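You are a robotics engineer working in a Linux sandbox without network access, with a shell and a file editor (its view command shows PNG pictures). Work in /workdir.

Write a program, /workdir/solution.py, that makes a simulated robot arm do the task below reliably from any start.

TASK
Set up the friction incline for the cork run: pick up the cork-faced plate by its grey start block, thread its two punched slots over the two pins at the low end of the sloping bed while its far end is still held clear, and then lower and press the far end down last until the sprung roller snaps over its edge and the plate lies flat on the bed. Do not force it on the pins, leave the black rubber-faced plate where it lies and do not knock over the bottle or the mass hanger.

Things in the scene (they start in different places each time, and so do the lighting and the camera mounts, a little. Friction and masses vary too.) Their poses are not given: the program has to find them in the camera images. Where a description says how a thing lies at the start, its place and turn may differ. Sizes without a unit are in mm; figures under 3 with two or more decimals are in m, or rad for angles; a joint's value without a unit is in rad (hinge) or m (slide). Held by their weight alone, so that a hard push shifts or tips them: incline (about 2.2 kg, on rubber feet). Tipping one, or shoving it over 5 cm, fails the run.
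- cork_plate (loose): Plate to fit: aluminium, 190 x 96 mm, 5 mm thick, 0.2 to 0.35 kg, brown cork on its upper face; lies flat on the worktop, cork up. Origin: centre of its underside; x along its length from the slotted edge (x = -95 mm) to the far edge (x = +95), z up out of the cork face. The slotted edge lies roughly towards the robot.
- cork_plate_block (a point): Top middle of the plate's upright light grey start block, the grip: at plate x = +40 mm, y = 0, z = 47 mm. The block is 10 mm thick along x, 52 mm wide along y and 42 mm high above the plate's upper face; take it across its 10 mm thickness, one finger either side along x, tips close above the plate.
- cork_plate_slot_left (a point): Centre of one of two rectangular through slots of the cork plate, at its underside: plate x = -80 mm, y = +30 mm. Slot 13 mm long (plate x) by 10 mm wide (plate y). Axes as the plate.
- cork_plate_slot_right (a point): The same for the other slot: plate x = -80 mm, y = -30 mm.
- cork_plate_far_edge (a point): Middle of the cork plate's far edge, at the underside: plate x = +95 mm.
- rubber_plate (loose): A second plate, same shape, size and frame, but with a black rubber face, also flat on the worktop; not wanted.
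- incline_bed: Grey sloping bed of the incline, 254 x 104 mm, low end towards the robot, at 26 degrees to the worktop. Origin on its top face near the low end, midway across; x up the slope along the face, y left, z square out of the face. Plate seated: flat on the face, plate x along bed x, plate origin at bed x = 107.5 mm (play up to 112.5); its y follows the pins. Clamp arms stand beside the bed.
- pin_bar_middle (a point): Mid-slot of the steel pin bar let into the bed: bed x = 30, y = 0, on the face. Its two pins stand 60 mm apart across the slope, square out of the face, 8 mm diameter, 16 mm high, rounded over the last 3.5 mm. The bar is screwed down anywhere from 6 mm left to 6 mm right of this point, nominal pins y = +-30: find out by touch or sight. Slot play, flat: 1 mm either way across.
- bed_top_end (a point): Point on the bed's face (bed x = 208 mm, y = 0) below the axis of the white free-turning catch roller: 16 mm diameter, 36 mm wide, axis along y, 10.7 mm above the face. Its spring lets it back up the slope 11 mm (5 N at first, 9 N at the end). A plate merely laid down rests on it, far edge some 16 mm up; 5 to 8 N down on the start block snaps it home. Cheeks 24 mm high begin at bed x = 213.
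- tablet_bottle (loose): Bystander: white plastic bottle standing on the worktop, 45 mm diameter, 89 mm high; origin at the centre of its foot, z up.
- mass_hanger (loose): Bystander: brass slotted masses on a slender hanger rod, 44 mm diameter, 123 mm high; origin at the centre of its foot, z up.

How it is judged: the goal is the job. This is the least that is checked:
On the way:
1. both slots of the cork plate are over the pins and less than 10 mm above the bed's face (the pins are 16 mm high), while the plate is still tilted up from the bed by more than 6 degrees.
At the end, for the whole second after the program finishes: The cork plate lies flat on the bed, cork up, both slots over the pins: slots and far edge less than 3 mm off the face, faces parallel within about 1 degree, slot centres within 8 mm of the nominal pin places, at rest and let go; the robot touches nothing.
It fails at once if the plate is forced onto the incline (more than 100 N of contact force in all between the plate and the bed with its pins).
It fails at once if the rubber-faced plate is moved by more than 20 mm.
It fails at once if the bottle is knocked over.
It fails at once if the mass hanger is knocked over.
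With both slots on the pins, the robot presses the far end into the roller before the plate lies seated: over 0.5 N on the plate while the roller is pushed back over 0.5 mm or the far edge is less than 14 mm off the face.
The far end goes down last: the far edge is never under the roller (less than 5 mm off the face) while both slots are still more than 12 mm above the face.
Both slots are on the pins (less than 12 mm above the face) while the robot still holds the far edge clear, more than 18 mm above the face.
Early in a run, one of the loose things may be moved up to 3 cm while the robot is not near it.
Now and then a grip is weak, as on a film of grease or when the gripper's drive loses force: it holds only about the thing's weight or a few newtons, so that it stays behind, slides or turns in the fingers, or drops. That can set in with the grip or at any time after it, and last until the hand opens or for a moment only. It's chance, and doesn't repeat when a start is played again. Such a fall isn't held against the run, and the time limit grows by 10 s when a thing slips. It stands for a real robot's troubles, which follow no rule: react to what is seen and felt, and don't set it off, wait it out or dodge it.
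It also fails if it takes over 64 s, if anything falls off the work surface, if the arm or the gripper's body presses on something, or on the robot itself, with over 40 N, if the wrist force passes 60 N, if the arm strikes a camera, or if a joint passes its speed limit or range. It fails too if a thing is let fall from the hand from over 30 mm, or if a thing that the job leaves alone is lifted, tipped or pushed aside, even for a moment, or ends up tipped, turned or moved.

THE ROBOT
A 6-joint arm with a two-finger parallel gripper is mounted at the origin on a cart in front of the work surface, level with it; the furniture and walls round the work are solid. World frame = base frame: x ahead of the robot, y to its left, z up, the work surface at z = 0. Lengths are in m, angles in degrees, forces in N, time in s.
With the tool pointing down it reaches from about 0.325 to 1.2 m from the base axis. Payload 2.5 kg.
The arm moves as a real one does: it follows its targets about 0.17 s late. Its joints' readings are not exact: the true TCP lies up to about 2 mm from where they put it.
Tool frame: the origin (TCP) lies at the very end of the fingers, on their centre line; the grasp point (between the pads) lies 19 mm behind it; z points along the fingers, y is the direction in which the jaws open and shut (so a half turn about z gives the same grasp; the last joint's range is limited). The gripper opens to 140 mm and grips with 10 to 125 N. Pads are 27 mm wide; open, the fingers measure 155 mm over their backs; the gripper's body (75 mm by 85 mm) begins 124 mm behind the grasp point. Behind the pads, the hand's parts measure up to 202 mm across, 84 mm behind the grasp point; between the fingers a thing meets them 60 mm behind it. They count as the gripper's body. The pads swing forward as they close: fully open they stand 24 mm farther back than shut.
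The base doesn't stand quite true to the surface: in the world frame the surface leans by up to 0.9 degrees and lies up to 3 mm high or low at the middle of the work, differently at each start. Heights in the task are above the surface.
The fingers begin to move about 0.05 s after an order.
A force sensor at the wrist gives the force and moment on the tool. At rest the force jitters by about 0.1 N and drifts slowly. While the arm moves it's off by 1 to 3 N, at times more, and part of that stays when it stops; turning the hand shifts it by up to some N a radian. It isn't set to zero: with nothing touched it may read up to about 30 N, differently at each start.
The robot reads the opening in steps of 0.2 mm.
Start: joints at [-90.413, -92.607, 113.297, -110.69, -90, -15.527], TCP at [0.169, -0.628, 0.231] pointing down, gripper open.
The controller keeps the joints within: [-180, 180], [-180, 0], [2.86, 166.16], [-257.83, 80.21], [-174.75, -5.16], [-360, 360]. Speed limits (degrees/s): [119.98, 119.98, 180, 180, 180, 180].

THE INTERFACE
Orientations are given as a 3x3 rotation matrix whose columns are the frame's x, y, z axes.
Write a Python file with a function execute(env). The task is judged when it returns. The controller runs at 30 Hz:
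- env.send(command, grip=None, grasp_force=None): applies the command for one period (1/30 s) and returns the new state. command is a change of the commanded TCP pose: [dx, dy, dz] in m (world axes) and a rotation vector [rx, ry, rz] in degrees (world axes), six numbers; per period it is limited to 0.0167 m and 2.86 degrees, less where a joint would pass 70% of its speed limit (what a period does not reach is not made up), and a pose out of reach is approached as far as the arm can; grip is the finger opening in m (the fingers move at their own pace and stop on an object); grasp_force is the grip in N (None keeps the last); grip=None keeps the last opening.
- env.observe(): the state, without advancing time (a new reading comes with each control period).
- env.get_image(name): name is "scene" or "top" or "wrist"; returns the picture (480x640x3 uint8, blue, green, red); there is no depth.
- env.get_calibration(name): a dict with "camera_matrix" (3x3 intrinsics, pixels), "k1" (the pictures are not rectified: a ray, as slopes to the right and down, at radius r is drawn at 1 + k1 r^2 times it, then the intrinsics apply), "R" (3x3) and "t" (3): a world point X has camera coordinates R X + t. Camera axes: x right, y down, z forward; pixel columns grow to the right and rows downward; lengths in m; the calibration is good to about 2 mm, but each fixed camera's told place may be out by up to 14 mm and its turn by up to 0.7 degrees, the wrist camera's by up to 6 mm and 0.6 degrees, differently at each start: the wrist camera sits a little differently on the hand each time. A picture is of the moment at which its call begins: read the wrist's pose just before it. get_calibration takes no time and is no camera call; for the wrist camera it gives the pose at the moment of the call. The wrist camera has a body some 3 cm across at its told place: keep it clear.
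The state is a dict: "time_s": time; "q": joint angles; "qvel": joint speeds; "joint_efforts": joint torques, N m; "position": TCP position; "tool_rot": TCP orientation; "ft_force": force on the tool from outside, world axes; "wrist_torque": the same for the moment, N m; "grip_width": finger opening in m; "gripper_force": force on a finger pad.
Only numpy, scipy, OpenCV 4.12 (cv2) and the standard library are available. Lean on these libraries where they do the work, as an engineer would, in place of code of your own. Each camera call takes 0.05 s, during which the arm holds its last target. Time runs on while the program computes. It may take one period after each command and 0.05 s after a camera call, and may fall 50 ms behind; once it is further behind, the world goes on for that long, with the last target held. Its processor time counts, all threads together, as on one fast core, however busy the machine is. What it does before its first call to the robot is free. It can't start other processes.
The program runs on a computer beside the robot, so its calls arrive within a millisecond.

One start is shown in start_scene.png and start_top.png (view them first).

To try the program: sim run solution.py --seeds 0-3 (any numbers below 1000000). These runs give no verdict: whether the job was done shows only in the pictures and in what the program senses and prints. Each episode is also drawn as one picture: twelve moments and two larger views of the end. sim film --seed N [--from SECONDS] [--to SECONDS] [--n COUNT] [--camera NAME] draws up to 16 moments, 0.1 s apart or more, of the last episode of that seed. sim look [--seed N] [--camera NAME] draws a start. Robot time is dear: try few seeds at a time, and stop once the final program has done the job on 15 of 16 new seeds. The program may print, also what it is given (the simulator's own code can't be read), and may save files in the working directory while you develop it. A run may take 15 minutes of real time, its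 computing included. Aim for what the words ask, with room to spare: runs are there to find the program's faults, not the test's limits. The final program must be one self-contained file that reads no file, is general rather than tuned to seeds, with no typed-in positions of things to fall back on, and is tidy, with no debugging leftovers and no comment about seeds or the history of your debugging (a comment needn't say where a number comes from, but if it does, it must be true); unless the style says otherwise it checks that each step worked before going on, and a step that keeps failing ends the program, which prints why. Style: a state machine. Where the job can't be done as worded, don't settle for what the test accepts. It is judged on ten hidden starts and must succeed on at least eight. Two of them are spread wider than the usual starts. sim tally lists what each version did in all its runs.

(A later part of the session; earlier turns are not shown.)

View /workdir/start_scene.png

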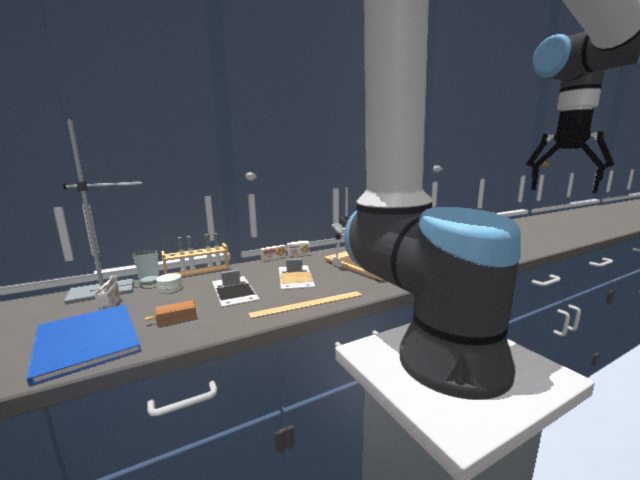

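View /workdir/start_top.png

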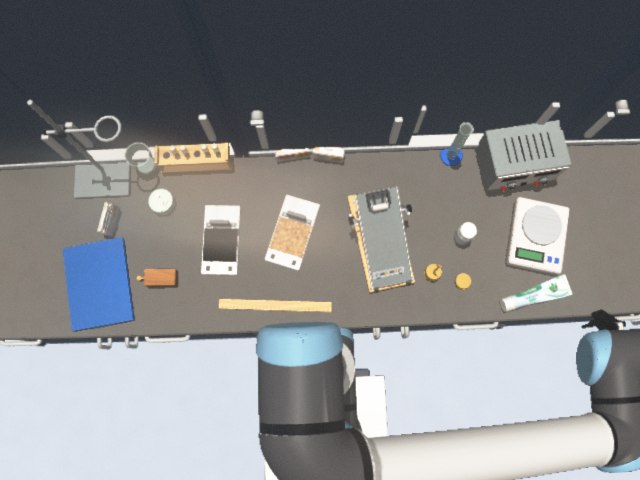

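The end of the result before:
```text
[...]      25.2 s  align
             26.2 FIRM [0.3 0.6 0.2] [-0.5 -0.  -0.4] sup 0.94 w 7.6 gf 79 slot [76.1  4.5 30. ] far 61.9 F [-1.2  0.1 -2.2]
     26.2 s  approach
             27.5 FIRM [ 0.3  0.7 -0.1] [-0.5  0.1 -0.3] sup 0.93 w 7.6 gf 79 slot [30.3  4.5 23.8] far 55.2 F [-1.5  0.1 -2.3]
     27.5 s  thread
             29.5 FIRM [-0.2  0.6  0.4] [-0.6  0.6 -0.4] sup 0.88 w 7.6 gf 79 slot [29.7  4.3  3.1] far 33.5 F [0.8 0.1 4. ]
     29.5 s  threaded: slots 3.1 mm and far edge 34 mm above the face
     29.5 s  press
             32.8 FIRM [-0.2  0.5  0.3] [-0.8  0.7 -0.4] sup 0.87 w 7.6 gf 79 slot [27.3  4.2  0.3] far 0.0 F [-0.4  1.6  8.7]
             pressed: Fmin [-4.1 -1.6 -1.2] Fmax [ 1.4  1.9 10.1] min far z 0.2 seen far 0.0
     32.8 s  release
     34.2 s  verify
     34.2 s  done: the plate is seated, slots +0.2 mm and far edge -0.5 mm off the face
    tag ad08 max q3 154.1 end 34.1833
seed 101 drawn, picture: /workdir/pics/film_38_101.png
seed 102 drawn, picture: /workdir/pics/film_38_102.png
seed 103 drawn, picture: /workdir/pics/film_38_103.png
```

```bash
cd /workdir; cp dev.py inj.py; cat >> inj.py <<'E'
_mb = Job.measure_bed
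def measure_bed(self):
    r = _mb(self); self.bed = shift(-16, 25) @ self.bed; return r
Job.measure_bed = measure_bed
E
sim run inj.py --seeds 104 | grep -v FIRM; sed -n '1,/the arm$/p' solution.py; for n in $(grep -oE '^[A-Z_]{3,}' solution.py; grep -oP 'def \K\w+' solution.py); do [ $(grep -ow $n solution.py | wc -l) -lt 2 ] && echo unused $n; done
```

```text
seed 104: ran (26.32 s, 0.59 s of it while the program computed)
  peaks (forces smoothed over 0.04 s; joint_speed as a share of its limit): {'wrist_N': 7.48, 'joint_speed': 0.45}
  printed:
      0.0 s  survey
      0.1 s  measure_bed
      7.8 s  the pin bar is -1.5 mm off the middle
      7.8 s  find_plate
      9.5 s  grasp
     12.2 s  lift
     13.8 s  carry_over
             bed seen [ 17.7 -22.3  -9.3] 0.96 0.08
     15.2 s  the incline has moved by 30 mm
     15.2 s  align
             bed seen [-0.1  0.2 -0.2] 0.8 0.76
     16.9 s  approach
     18.2 s  thread
     20.1 s  threaded: slots 2.9 mm and far edge 33 mm above the face
     20.1 s  press
             pressed: Fmin [-4.6 -2.  -1.4] Fmax [ 1.3  1.8 10.4] min far z -0.3 seen far -0.8
     23.7 s  release
     25.0 s  verify
     25.0 s  done: the plate is seated, slots -0.2 mm and far edge -1.2 mm off the face
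    tag ad43 max q3 148.4 end 24.975
seed 104 drawn, picture: /workdir/pics/film_39_104.png
1 run
"""Fit the cork-faced plate to the friction incline.

The top camera gives rough places.  The wrist camera then fits edge models of the bed and the
plate, and corrects its own mount from several views of the bed.  Just before threading, the
plate and the pin bar are measured in one picture, so that most calibration errors cancel.
The moves into contact are guarded by the wrist force.

Poses are 4x4 matrices; lengths are in mm and angles in degrees unless said otherwise.
"""
from collections import Counter
from enum import Enum

import cv2
import numpy as np
from numpy.linalg import inv, norm
from scipy.optimize import least_squares
from scipy.spatial.transform import Rotation

RATE = 30.0                        # control periods per second
LAG_PERIODS = 6                    # by which the arm trails its target
MAX_TRIES = 4                      # the same setback this often ends the program

OPENING = 44.0
GRIP_FORCE = 80.0                  # N
PRESS_FORCE = 7.0                  # N on the flat plate; about 12 N begins to rock the incline
JAM_FORCE = 20.0                   # N
LOOK_HEIGHT = 215.0                # of the finger tips; clears the incline with the plate on it
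CARRY_HEIGHT = 90.0                # of the plate; clears the other plate's block
BESIDE_BED = 160.0                 # from the bed's middle line, clear of the clamp arm
HOVER_X, HOVER_Z = 76.0, 30.0      # of the slots over the bed, with the pin bar in sight
MAX_GRASP_TILT = 50.0              # of a fallen plate that can still be picked up
THREAD_TILT = 10.5                 # of the plate against the bed
SEATED_HEEL_X = 12.5               # bed x of the slotted edge when the slots bear on the pins
SEATED_GAP = 4.0                   # a far edge seen lower than this is under the roller

# The incline, in the bed's frame.
SLOPE = 26.0
BED_HEIGHT = 34.0                  # of the bed's origin above the worktop
BED_MIDDLE = np.array([120.0, 0.0, 0.0])
PIN_X = 30.0
PIN_MIDDLE = np.array([PIN_X, 0.0, 0.0])
PIN_HEIGHT = 16.0
SCREW_Y = 12.5

# The plate, in its own frame.
SLOT_MIDDLE = np.array([-80.0, 0.0, 2.5])
SLOTS = np.array([[-80.0, 30.0, 0.0], [-80.0, -30.0, 0.0]])
HEEL = np.array([-95.0, 0.0, 0.0])  # middle of the slotted edge
FAR_EDGE = np.array([95.0, 0.0, 0.0])
BLOCK = np.array([40.0, 0.0, 28.0])  # middle of the part of the block that the pads hold
CORK_MIDDLE = np.array([-15.0, 0.0, 5.4])
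CORK_HALF = 45.9
PLATE_CORNERS = np.array([[x, y, 0.0] for x in (-95, 95) for y in (-48, 48)])


# ---------------------------------------------------------------------------- poses

def rigid(rotation, position):
    pose = np.eye(4)
    pose[:3, :3] = rotation
    pose[:3, 3] = position
    return pose


def shift(x=0.0, y=0.0, z=0.0):
    return rigid(np.eye(3), (x, y, z))


def twist(v):
    """Pose from a translation and a rotation vector."""
    return rigid(cv2.Rodrigues(np.radians(np.asarray(v[3:6], float)))[0], v[:3])


def yawed(angle):
    return twist((0, 0, 0, 0, 0, angle))


def pitched(angle):
    """Turn about y that raises the +x end."""
    return twist((0, 0, 0, 0, -angle, 0))


def carry(pose, points):
    return points @ pose[:3, :3].T + pose[:3, 3]


def yaw_of(pose):
    return np.degrees(np.arctan2(pose[1, 0], pose[0, 0]))


def tilt_of(pose):
    return np.degrees(np.arccos(np.clip(pose[2, 2], -1, 1)))


def turn_between(a, b):
    """Rotation vector, in world axes, that takes pose a to pose b."""
    return Rotation.from_matrix(b[:3, :3] @ a[:3, :3].T).as_rotvec(degrees=True)


def blend(a, b, share):
    turn = Rotation.from_rotvec(share * turn_between(a, b), degrees=True).as_matrix()
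    return rigid(turn @ a[:3, :3], a[:3, 3] + share * (b[:3, 3] - a[:3, 3]))


def path(a, b, speed, turn_rate):
    """Poses from a to b, one per control period, at a steady pace."""
    seconds = max(norm((b - a)[:3, 3]) / speed, norm(turn_between(a, b)) / turn_rate)
    return [blend(a, b, share) for share in np.linspace(0, 1, int(seconds * RATE) + 2)[1:]]


def displacement(a, b):
    """How far the plate's block has moved and turned between two poses of the plate."""
    return norm(carry(a, BLOCK) - carry(b, BLOCK)), norm(turn_between(a, b))


# ---------------------------------------------------------------------------- edge models
# One row per sample: point (3), outward normal (3), channel, and +1 if the channel is higher
# inside the edge or -1 if it is lower.

GREY, WARM = 0, 1


def edge(start, end, outward, channel, sign, count):
    return np.c_[np.linspace(start, end, count), np.tile([*outward, 0, channel, sign], (count, 1))]


def plate_edges():
    """Outline, cork patch, and the two rims of each slot that are nearer the wrist camera."""
    x0, x1, z = CORK_MIDDLE[0] - CORK_HALF, CORK_MIDDLE[0] + CORK_HALF, CORK_MIDDLE[2]
    rows = [edge((x0, -41, z), (x0, 41, z), (-1, 0), WARM, 1, 16)]
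    for s in (1, -1):
        rows += [edge((s * 95.1, -44, 5), (s * 95.1, 44, 5), (s, 0), GREY, 1, 18),
                 edge((-92, s * 48.2, 5), (-65, s * 48.2, 5), (0, s), GREY, 1, 12),
                 edge((-73.5, s * 30 - 3, 5), (-73.5, s * 30 + 3, 5), (1, 0), GREY, -1, 6),
                 edge((-83, s * 30 - 5, 5), (-76, s * 30 - 5, 5), (0, -1), GREY, -1, 6),
                 edge((50, s * 48.2, 5), (91, s * 48.2, 5), (0, s), GREY, 1, 10),
                 edge((x0 + 4, s * CORK_HALF, z), (x1 - 4, s * CORK_HALF, z), (0, s), WARM, 1, 16),
                 edge((x1, s * 30, z), (x1, s * 42, z), (1, 0), WARM, 1, 6)]
    return np.vstack(rows)


def bed_edges():
    """White side rails, the two ends and the two brass screws."""
    a = np.arange(12) * np.pi / 6
    rows = [edge((-5.3, -30, 0), (-5.3, 30, 0), (-1, 0), WARM, -1, 8)]
    for s in (1, -1):
        rows += [edge((10, s * 55.1, -1.7), (238, s * 55.1, -1.7), (0, s), GREY, 1, 26),
                 edge((10, s * 52.1, -1.7), (238, s * 52.1, -1.7), (0, s), GREY, -1, 26),
                 edge((247.8, s * 34, 0), (247.8, s * 47, 0), (1, 0), GREY, 1, 6),
                 np.array([[PIN_X + 4 * c, s * SCREW_Y + 4 * n, 0.5, c, n, 0, WARM, 1]
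                           for c, n in zip(np.cos(a), np.sin(a))])]
    return np.vstack(rows)


def bar_edges(offset):
    """Ends of the pin bar and of its two dark screw slots, except where a screw hides them."""
    rows = []
    for s in (1, -1):
        y = offset + s * 42
        rows.append(edge((PIN_X - 6, y, 0), (PIN_X + 6, y, 0), (0, s), GREY, 1, 4))
        for y, outward in ((offset + s * 2.9, -s), (offset + s * 22.1, s)):
            if abs(y - s * SCREW_Y) > 6.0:
                rows.append(edge((PIN_X - 1, y, 0), (PIN_X + 1, y, 0), (0, outward), GREY, -1, 4))
    return np.vstack(rows)


PLATE_EDGES = plate_edges()
BED_EDGES = bed_edges()

# The bed as flat patches for template matching: x range, half width, height, brightness.
BED_PATCHES = [(-22, 262, 74, 0, 0.0), (-5, 248, 55, 0, 1.0), (216, 246, 29, 18, 0.2),
               (200, 216, 18, 16, 1.4)]


# ---------------------------------------------------------------------------- vision

class View:
    """A picture with the camera's and the tool's pose at that moment."""

    HAND_GREY, HAND_GLARE = 32, 62   # the black gripper is darker than this, without and with glare

    def __init__(self, image, calibration, tool, mount):
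        self.image = image
        self.tool = tool
        self.matrix = np.asarray(calibration["camera_matrix"], float)
        self.k1 = float(calibration["k1"])
        self.distortion = np.array([self.k1, 0, 0, 0])
        self.told = inv(rigid(calibration["R"], 1000 * np.asarray(calibration["t"])))
        self.camera = self.told @ mount
        blue, green, red = cv2.split(image.astype(np.float32))
        self.grey = (blue + green + red) / 3
        self.warm = red - blue

    def pixels(self, in_camera):
        ray = in_camera[..., :2] / np.maximum(in_camera[..., 2:], 1.0)
        ray = ray * (1 + self.k1 * (ray * ray).sum(-1, keepdims=True))
        return ray * self.matrix.diagonal()[:2] + self.matrix[:2, 2]

    def project(self, pose, points):
        return self.pixels(carry(inv(self.camera) @ pose, points))

    def on_level(self, pixels, height):
        """World points seen at the pixels, given their height."""
        slopes = cv2.undistortPoints(np.array(pixels, float).reshape(-1, 1, 2), self.matrix,
                                     self.distortion)[:, 0]
        rays = np.c_[slopes, np.ones(len(slopes))] @ self.camera[:3, :3].T
        return self.camera[:3, 3] + rays * (height - self.camera[2, 3]) / rays[:, 2:]

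    def steps_across(self, pose, edges, offsets):
        """Signed one-pixel steps of the picture across each model edge, at pixel offsets."""
        at = self.project(pose, edges[:, :3])
        along = self.project(pose, edges[:, :3] + edges[:, [4, 3, 5]] * (-1, 1, 0)) - at
        normal = along[:, ::-1] * (-1, 1) / np.maximum(norm(along, axis=1)[:, None], 1e-9)

        def sample(channel, extra):
            where = (at[:, None] + (offsets + extra)[:, None] * normal[:, None]).astype(np.float32)
            return cv2.remap(channel, where[..., 0], where[..., 1], cv2.INTER_CUBIC)

        steps = np.where(edges[:, 6:7] == GREY, sample(self.grey, -0.5) - sample(self.grey, 0.5),
                         sample(self.warm, -0.5) - sample(self.warm, 0.5)) * edges[:, 7:8]
        sides = np.array([sample(self.grey, -2.0), sample(self.grey, 2.0)])
        hidden = (sides.min(0) < self.HAND_GREY) | (sides.max(0) < self.HAND_GLARE)
        return at, normal, np.where(hidden, 0.0, steps), hidden

    def find_edges(self, pose, edges, reach):
        """Picture edges within reach pixels of the model's: (found, pixel, normal, in sight)."""
        offsets = np.arange(-reach - 0.5, reach + 0.51, 0.5)
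        at, normal, steps, hidden = self.steps_across(pose, edges, offsets)
        before, here, after = steps[:, :-2], steps[:, 1:-1], steps[:, 2:]
        strong = here > np.where(edges[:, 6:7] == GREY, 3.5, 8.0)
        peak = (here >= before) & (here > after) & strong & ~hidden[:, :-2] & ~hidden[:, 2:]
        best = np.argmax(peak * here * np.exp(-0.7 * (offsets[1:-1] / reach) ** 2), axis=1)
        pick = np.arange(len(edges)), best
        bend = np.minimum(before[pick] - 2 * here[pick] + after[pick], -1e-6)
        offset = offsets[best + 1] + 0.25 * (before[pick] - after[pick]) / bend
        return peak[pick], at + offset[:, None] * normal, normal, ~hidden[:, len(offsets) // 2]

    def support(self, pose, edges):
        """Share of the model's edges in sight that the picture confirms."""
        found, _, _, in_sight = self.find_edges(pose, edges, 1.0)
        return (found & in_sight).sum() / max(in_sight.sum(), 0.5 * len(edges))


def fit_edges(views, edges, pose, spread, reaches, pivot=np.zeros(3), mount_spread=None, seeds=None):
    """Refine an object's pose on its edges, and optionally the wrist camera's mount too.

    spread is the prior's width for the six motions about the pivot.  Each entry of reaches is
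    one round of edge search, in pixels; the first starts from seeds, one pose per view, if they
    are given.  Returns the pose and the mount correction.
    """
    free_mount = mount_spread is not None
    spread = np.r_[spread, mount_spread] if free_mount else np.array(spread, float)
    about, back = pose @ shift(*pivot), shift(*-pivot)
    x = np.zeros(len(spread))

    def unpack(x):
        v = x * spread
        mount = twist(v[6:]) if free_mount else None
        cameras = [view.told @ mount if free_mount else view.camera for view in views]
        return about @ twist(v) @ back, mount, cameras

    def residuals(x, matches, noise):
        pose, _, cameras = unpack(x)
        errors = np.concatenate([
            ((view.pixels(carry(inv(camera) @ pose, points)) - pixel) * normal).sum(1) / noise
            for view, camera, (points, pixel, normal) in zip(views, cameras, matches)])
        return np.r_[np.sign(errors) * np.sqrt(np.log1p(errors ** 2)), x]

    for reach in reaches:
        pose, _, cameras = unpack(x)
        matches = []
        for view, camera, start in zip(views, cameras, seeds or [pose] * len(views)):
            if not seeds:
                view.camera = camera
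            found, pixel, normal, _ = view.find_edges(start, edges, reach)
            matches.append((edges[found, :3], pixel[found], normal[found]))
        x = least_squares(residuals, x, args=(matches, 4.0 if seeds else max(0.4, reach / 4)),
                          method="lm", max_nfev=8, ftol=1e-3, x_scale=1.0).x
        seeds = None
    pose, mount, cameras = unpack(x)
    for view, camera in zip(views, cameras):
        view.camera = camera
    return pose, mount


def bed_pose(middle, yaw):
    """Pose of the bed from the place of its middle on the worktop and its heading."""
    height = BED_HEIGHT + BED_MIDDLE[0] * np.sin(np.radians(SLOPE))
    return shift(middle[0], middle[1], height) @ yawed(yaw) @ pitched(SLOPE) @ shift(*-BED_MIDDLE)


def match_bed(view, middle, yaws, window, scale):
    """Best template match of the bed within window mm of a place: (middle, yaw)."""
    blue = view.image[..., 0].astype(np.float32)
    level = np.log(np.clip(cv2.resize(blue, None, fx=scale, fy=scale,
                                      interpolation=cv2.INTER_AREA), 50, 200))
    margin = 100
    level = cv2.copyMakeBorder(level, *[margin] * 4, cv2.BORDER_REPLICATE)
    square = np.array([[x, y, 0.0] for x in (-1, 1) for y in (-1, 1)]) * np.r_[window, 0]
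    best = (-np.inf, middle, yaws[0])
    for yaw in yaws:
        pose = bed_pose(middle, yaw)
        centre = carry(pose, BED_MIDDLE)
        anchor = view.project(pose, BED_MIDDLE) * scale
        shapes = [view.project(pose, np.array([[x0, -y, z], [x1, -y, z], [x1, y, z], [x0, y, z]],
                                              float)) * scale
                  for x0, x1, y, z, _ in BED_PATCHES]
        corner = shapes[0].min(0)
        size = np.ceil(shapes[0].max(0) - corner).astype(int)
        template, mask = np.zeros((2, size[1], size[0]), np.float32)
        for shape, patch in zip(shapes, BED_PATCHES):
            outline = np.round(16 * (shape - corner)).astype(np.int32)
            cv2.fillConvexPoly(template, outline, patch[4], shift=4)
            cv2.fillConvexPoly(mask, outline, 1.0, shift=4)
        places = view.project(np.eye(4), centre + square) * scale - anchor + corner + margin
        low = np.maximum(places.min(0), 0).astype(int)
        high = places.max(0).astype(int) + size
        area = level[low[1]:high[1], low[0]:high[0]]
        if area.shape[0] < size[1] or area.shape[1] < size[0]:
            continue
        scores = cv2.matchTemplate(area, template, cv2.TM_CCOEFF_NORMED, mask=mask)
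        _, score, _, place = cv2.minMaxLoc(np.where(np.abs(scores) <= 1, scores, 0))
        if score > best[0]:
            pixel = (low + place - margin + anchor - corner) / scale
            best = (score, view.on_level(pixel, centre[2])[0], yaw)
    return best[1:]


def level_at(pose, point):
    """Level frame at a point of an object, with the object's heading."""
    return shift(*carry(pose, point)) @ yawed(yaw_of(pose))


def bed_in_view(view, bed, reach=25):
    """Pose of the bed as one wrist picture has it: slide it onto the screws, then fit the edges."""
    def grid(half_x, half_y):
        return np.mgrid[-half_x:half_x + 1, -half_y:half_y + 1].astype(np.float32)

    level = level_at(bed, PIN_MIDDLE)
    x, y = grid(9 + reach, 22 + reach)
    at = view.project(level, np.dstack([x, y, 0 * x])).astype(np.float32)
    warmth = cv2.remap(view.warm / (view.grey + 10), at, None, cv2.INTER_LINEAR)
    x, y = grid(9, 22)
    screws = (np.hypot(x, np.abs(y) - SCREW_Y) < 4).astype(np.float32)
    dy, dx = cv2.minMaxLoc(cv2.matchTemplate(warmth, screws, cv2.TM_CCOEFF_NORMED))[3]
    slid = level @ shift(dx - reach, dy - reach) @ inv(level) @ bed
    return fit_edges([view], BED_EDGES, slid, (3, 3, 8, 1.5, 1.5, 3), (10, 6, 3, 2), PIN_MIDDLE)[0]


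def find_bar_offset(views, bed):
    """How far left of the bed's middle line the pin bar is screwed down."""
    def contrast(offset):
        steps = [view.steps_across(bed, bar_edges(offset), np.zeros(1))[2] for view in views]
        return np.clip(steps, -10, 30).sum()

    offset = max(np.arange(-7, 7.1, 0.5), key=contrast)
    edges, errors = bar_edges(offset), []
    for view in views:
        found, pixel, normal, _ = view.find_edges(bed, edges, 1.5)
        at = view.project(bed, edges[:, :3])
        per_mm = ((view.project(bed @ shift(y=1), edges[:, :3]) - at) * normal).sum(1)
        errors += list((((pixel - at) * normal).sum(1) / per_mm)[found])
    return offset + np.median(errors) if len(errors) >= 6 else None


def cork_outlines(view):
    """Convex outlines of the cork-coloured blobs that could be a square."""
    warmth = cv2.blur(view.warm, (3, 3)) / (cv2.blur(view.grey, (3, 3)) + 10)
    mask = cv2.morphologyEx((warmth > 0.33).astype(np.uint8), cv2.MORPH_OPEN, np.ones((5, 5)))
    for contour in cv2.findContours(mask, cv2.RETR_EXTERNAL, cv2.CHAIN_APPROX_SIMPLE)[0]:
        sides = cv2.minAreaRect(contour)[1]
        if min(sides) > max(20, 0.45 * max(sides)):
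            yield cv2.convexHull(contour)


def flat_guesses(view, outline):
    """Poses of a plate flat on the worktop whose cork would show this outline."""
    points = view.on_level(outline, CORK_MIDDLE[2])[:, :2].astype(np.float32)
    centre, sides, angle = cv2.minAreaRect(points)
    if not 65 < min(sides) <= max(sides) < 110:
        return []
    return [shift(*centre, CORK_MIDDLE[2]) @ yawed(angle + quarter) @ shift(*-CORK_MIDDLE)
            for quarter in (0, 90, 180, 270)]


def free_guesses(view, outline):
    """Poses of a plate, lying any way, whose cork would show this outline."""
    if len(outline) < 4:
        return []
    quad = cv2.approxPolyN(outline.astype(np.float32), 4).reshape(4, 2).astype(float)
    if cv2.contourArea(quad.astype(np.float32), True) > 0:
        quad = quad[::-1].copy()
    square = (CORK_HALF - 0.5) * np.array([[-1, -1, 0], [1, -1, 0], [1, 1, 0], [-1, 1, 0.0]])
    _, turns, places, _ = cv2.solvePnPGeneric(square, quad, view.matrix, view.distortion,
                                              flags=cv2.SOLVEPNP_IPPE)
    corks = [view.camera @ rigid(cv2.Rodrigues(r)[0], t.ravel()) for r, t in zip(turns, places)]
    return [cork @ yawed(quarter) @ shift(*-CORK_MIDDLE) for cork in corks
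            for quarter in (0, 90, 180, 270) if -60 < cork[2, 3] < 250 and tilt_of(cork) < 60]


def likeness(view, poses):
    """Quick scores of guesses: bright bare ends and a cork patch against their surroundings."""
    in_camera = inv(view.camera) @ np.array(poses)

    def mean(channel, xs, ys):
        points = np.array([[x, y, 5.0, 1.0] for x in xs for y in ys])
        at = view.pixels((points @ in_camera.transpose(0, 2, 1))[..., :3])
        return cv2.remap(channel, at.astype(np.float32), None, cv2.INTER_LINEAR).mean(1)

    across = (-41, -15, 15, 41)
    metal = mean(view.grey, (-90, -67, 70, 89), across) - mean(view.grey, (-110, -101, 101, 110), across)
    around = (mean(view.warm, (-66, 50), across) + mean(view.warm, (-55, -15, 20), (-52, 52))) / 2
    return metal + mean(view.warm, (-56, -30, 0, 25), across) - around


def best_plate(view, guesses, spread, reaches, keep):
    """Fit the most promising guesses and return the best: (support, pose)."""
    if not guesses:
        return 0.0, None
    poses = [fit_edges([view], PLATE_EDGES, guesses[i], spread, reaches)[0]
             for i in np.argsort(-likeness(view, guesses))[:keep]]
    return max(((view.support(pose, PLATE_EDGES), pose) for pose in poses),
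               key=lambda result: result[0])


def track_plate(view, expected):
    """Pose of the held plate, even if it has slid or turned between the pads, or None."""
    support, pose = best_plate(view, [expected], (2, 2, 2, 1, 1, 1), (3, 2), keep=1)
    if support < 0.88:
        guesses = [expected @ shift(*BLOCK) @ twist((0, y, z, roll, pitch, 0)) @ shift(*-BLOCK)
                   for y in (-7, 0, 7) for z in (6, 0, -7, -14, -22, -30)
                   for roll in (-30, -20, -10, 0, 10, 20, 30) for pitch in (0, -10)]
        moved = best_plate(view, guesses, (8, 8, 10, 10, 8, 3), (10, 6, 3, 2), keep=4)
        if moved[0] > support + 0.05:
            support, pose = moved
    return pose if support > 0.55 else None


def detect_plate(view, anywhere=True):
    """Pose of the cork plate in one picture, or None.  The worktop is tried first."""
    outlines = list(cork_outlines(view))
    guesses = [pose for outline in outlines for pose in flat_guesses(view, outline)]
    support, pose = best_plate(view, guesses, (8, 8, 4, 1, 1, 4), (5, 3, 2), keep=2)
    if support < 0.85 and anywhere:
        guesses = [pose for outline in outlines for pose in free_guesses(view, outline)]
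        free = best_plate(view, guesses, (20, 20, 30, 10, 10, 6), (9, 6, 4, 2), keep=5)
        support, pose = max((support, pose), free, key=lambda result: result[0])
    return pose if support > 0.68 and tilt_of(pose) < MAX_GRASP_TILT else None


def survey_bed(view):
    """Rough pose of the bed from the top camera, searched over all that the arm can reach."""
    middle, yaw = match_bed(view, (600, 0), np.arange(-48, 49, 8), (250, 600), 0.5)
    middle, yaw = match_bed(view, middle, yaw + np.arange(-8, 9, 2), (25, 25), 1.0)
    return bed_pose(middle, yaw)


# ---------------------------------------------------------------------------- the arm
unused execute
```

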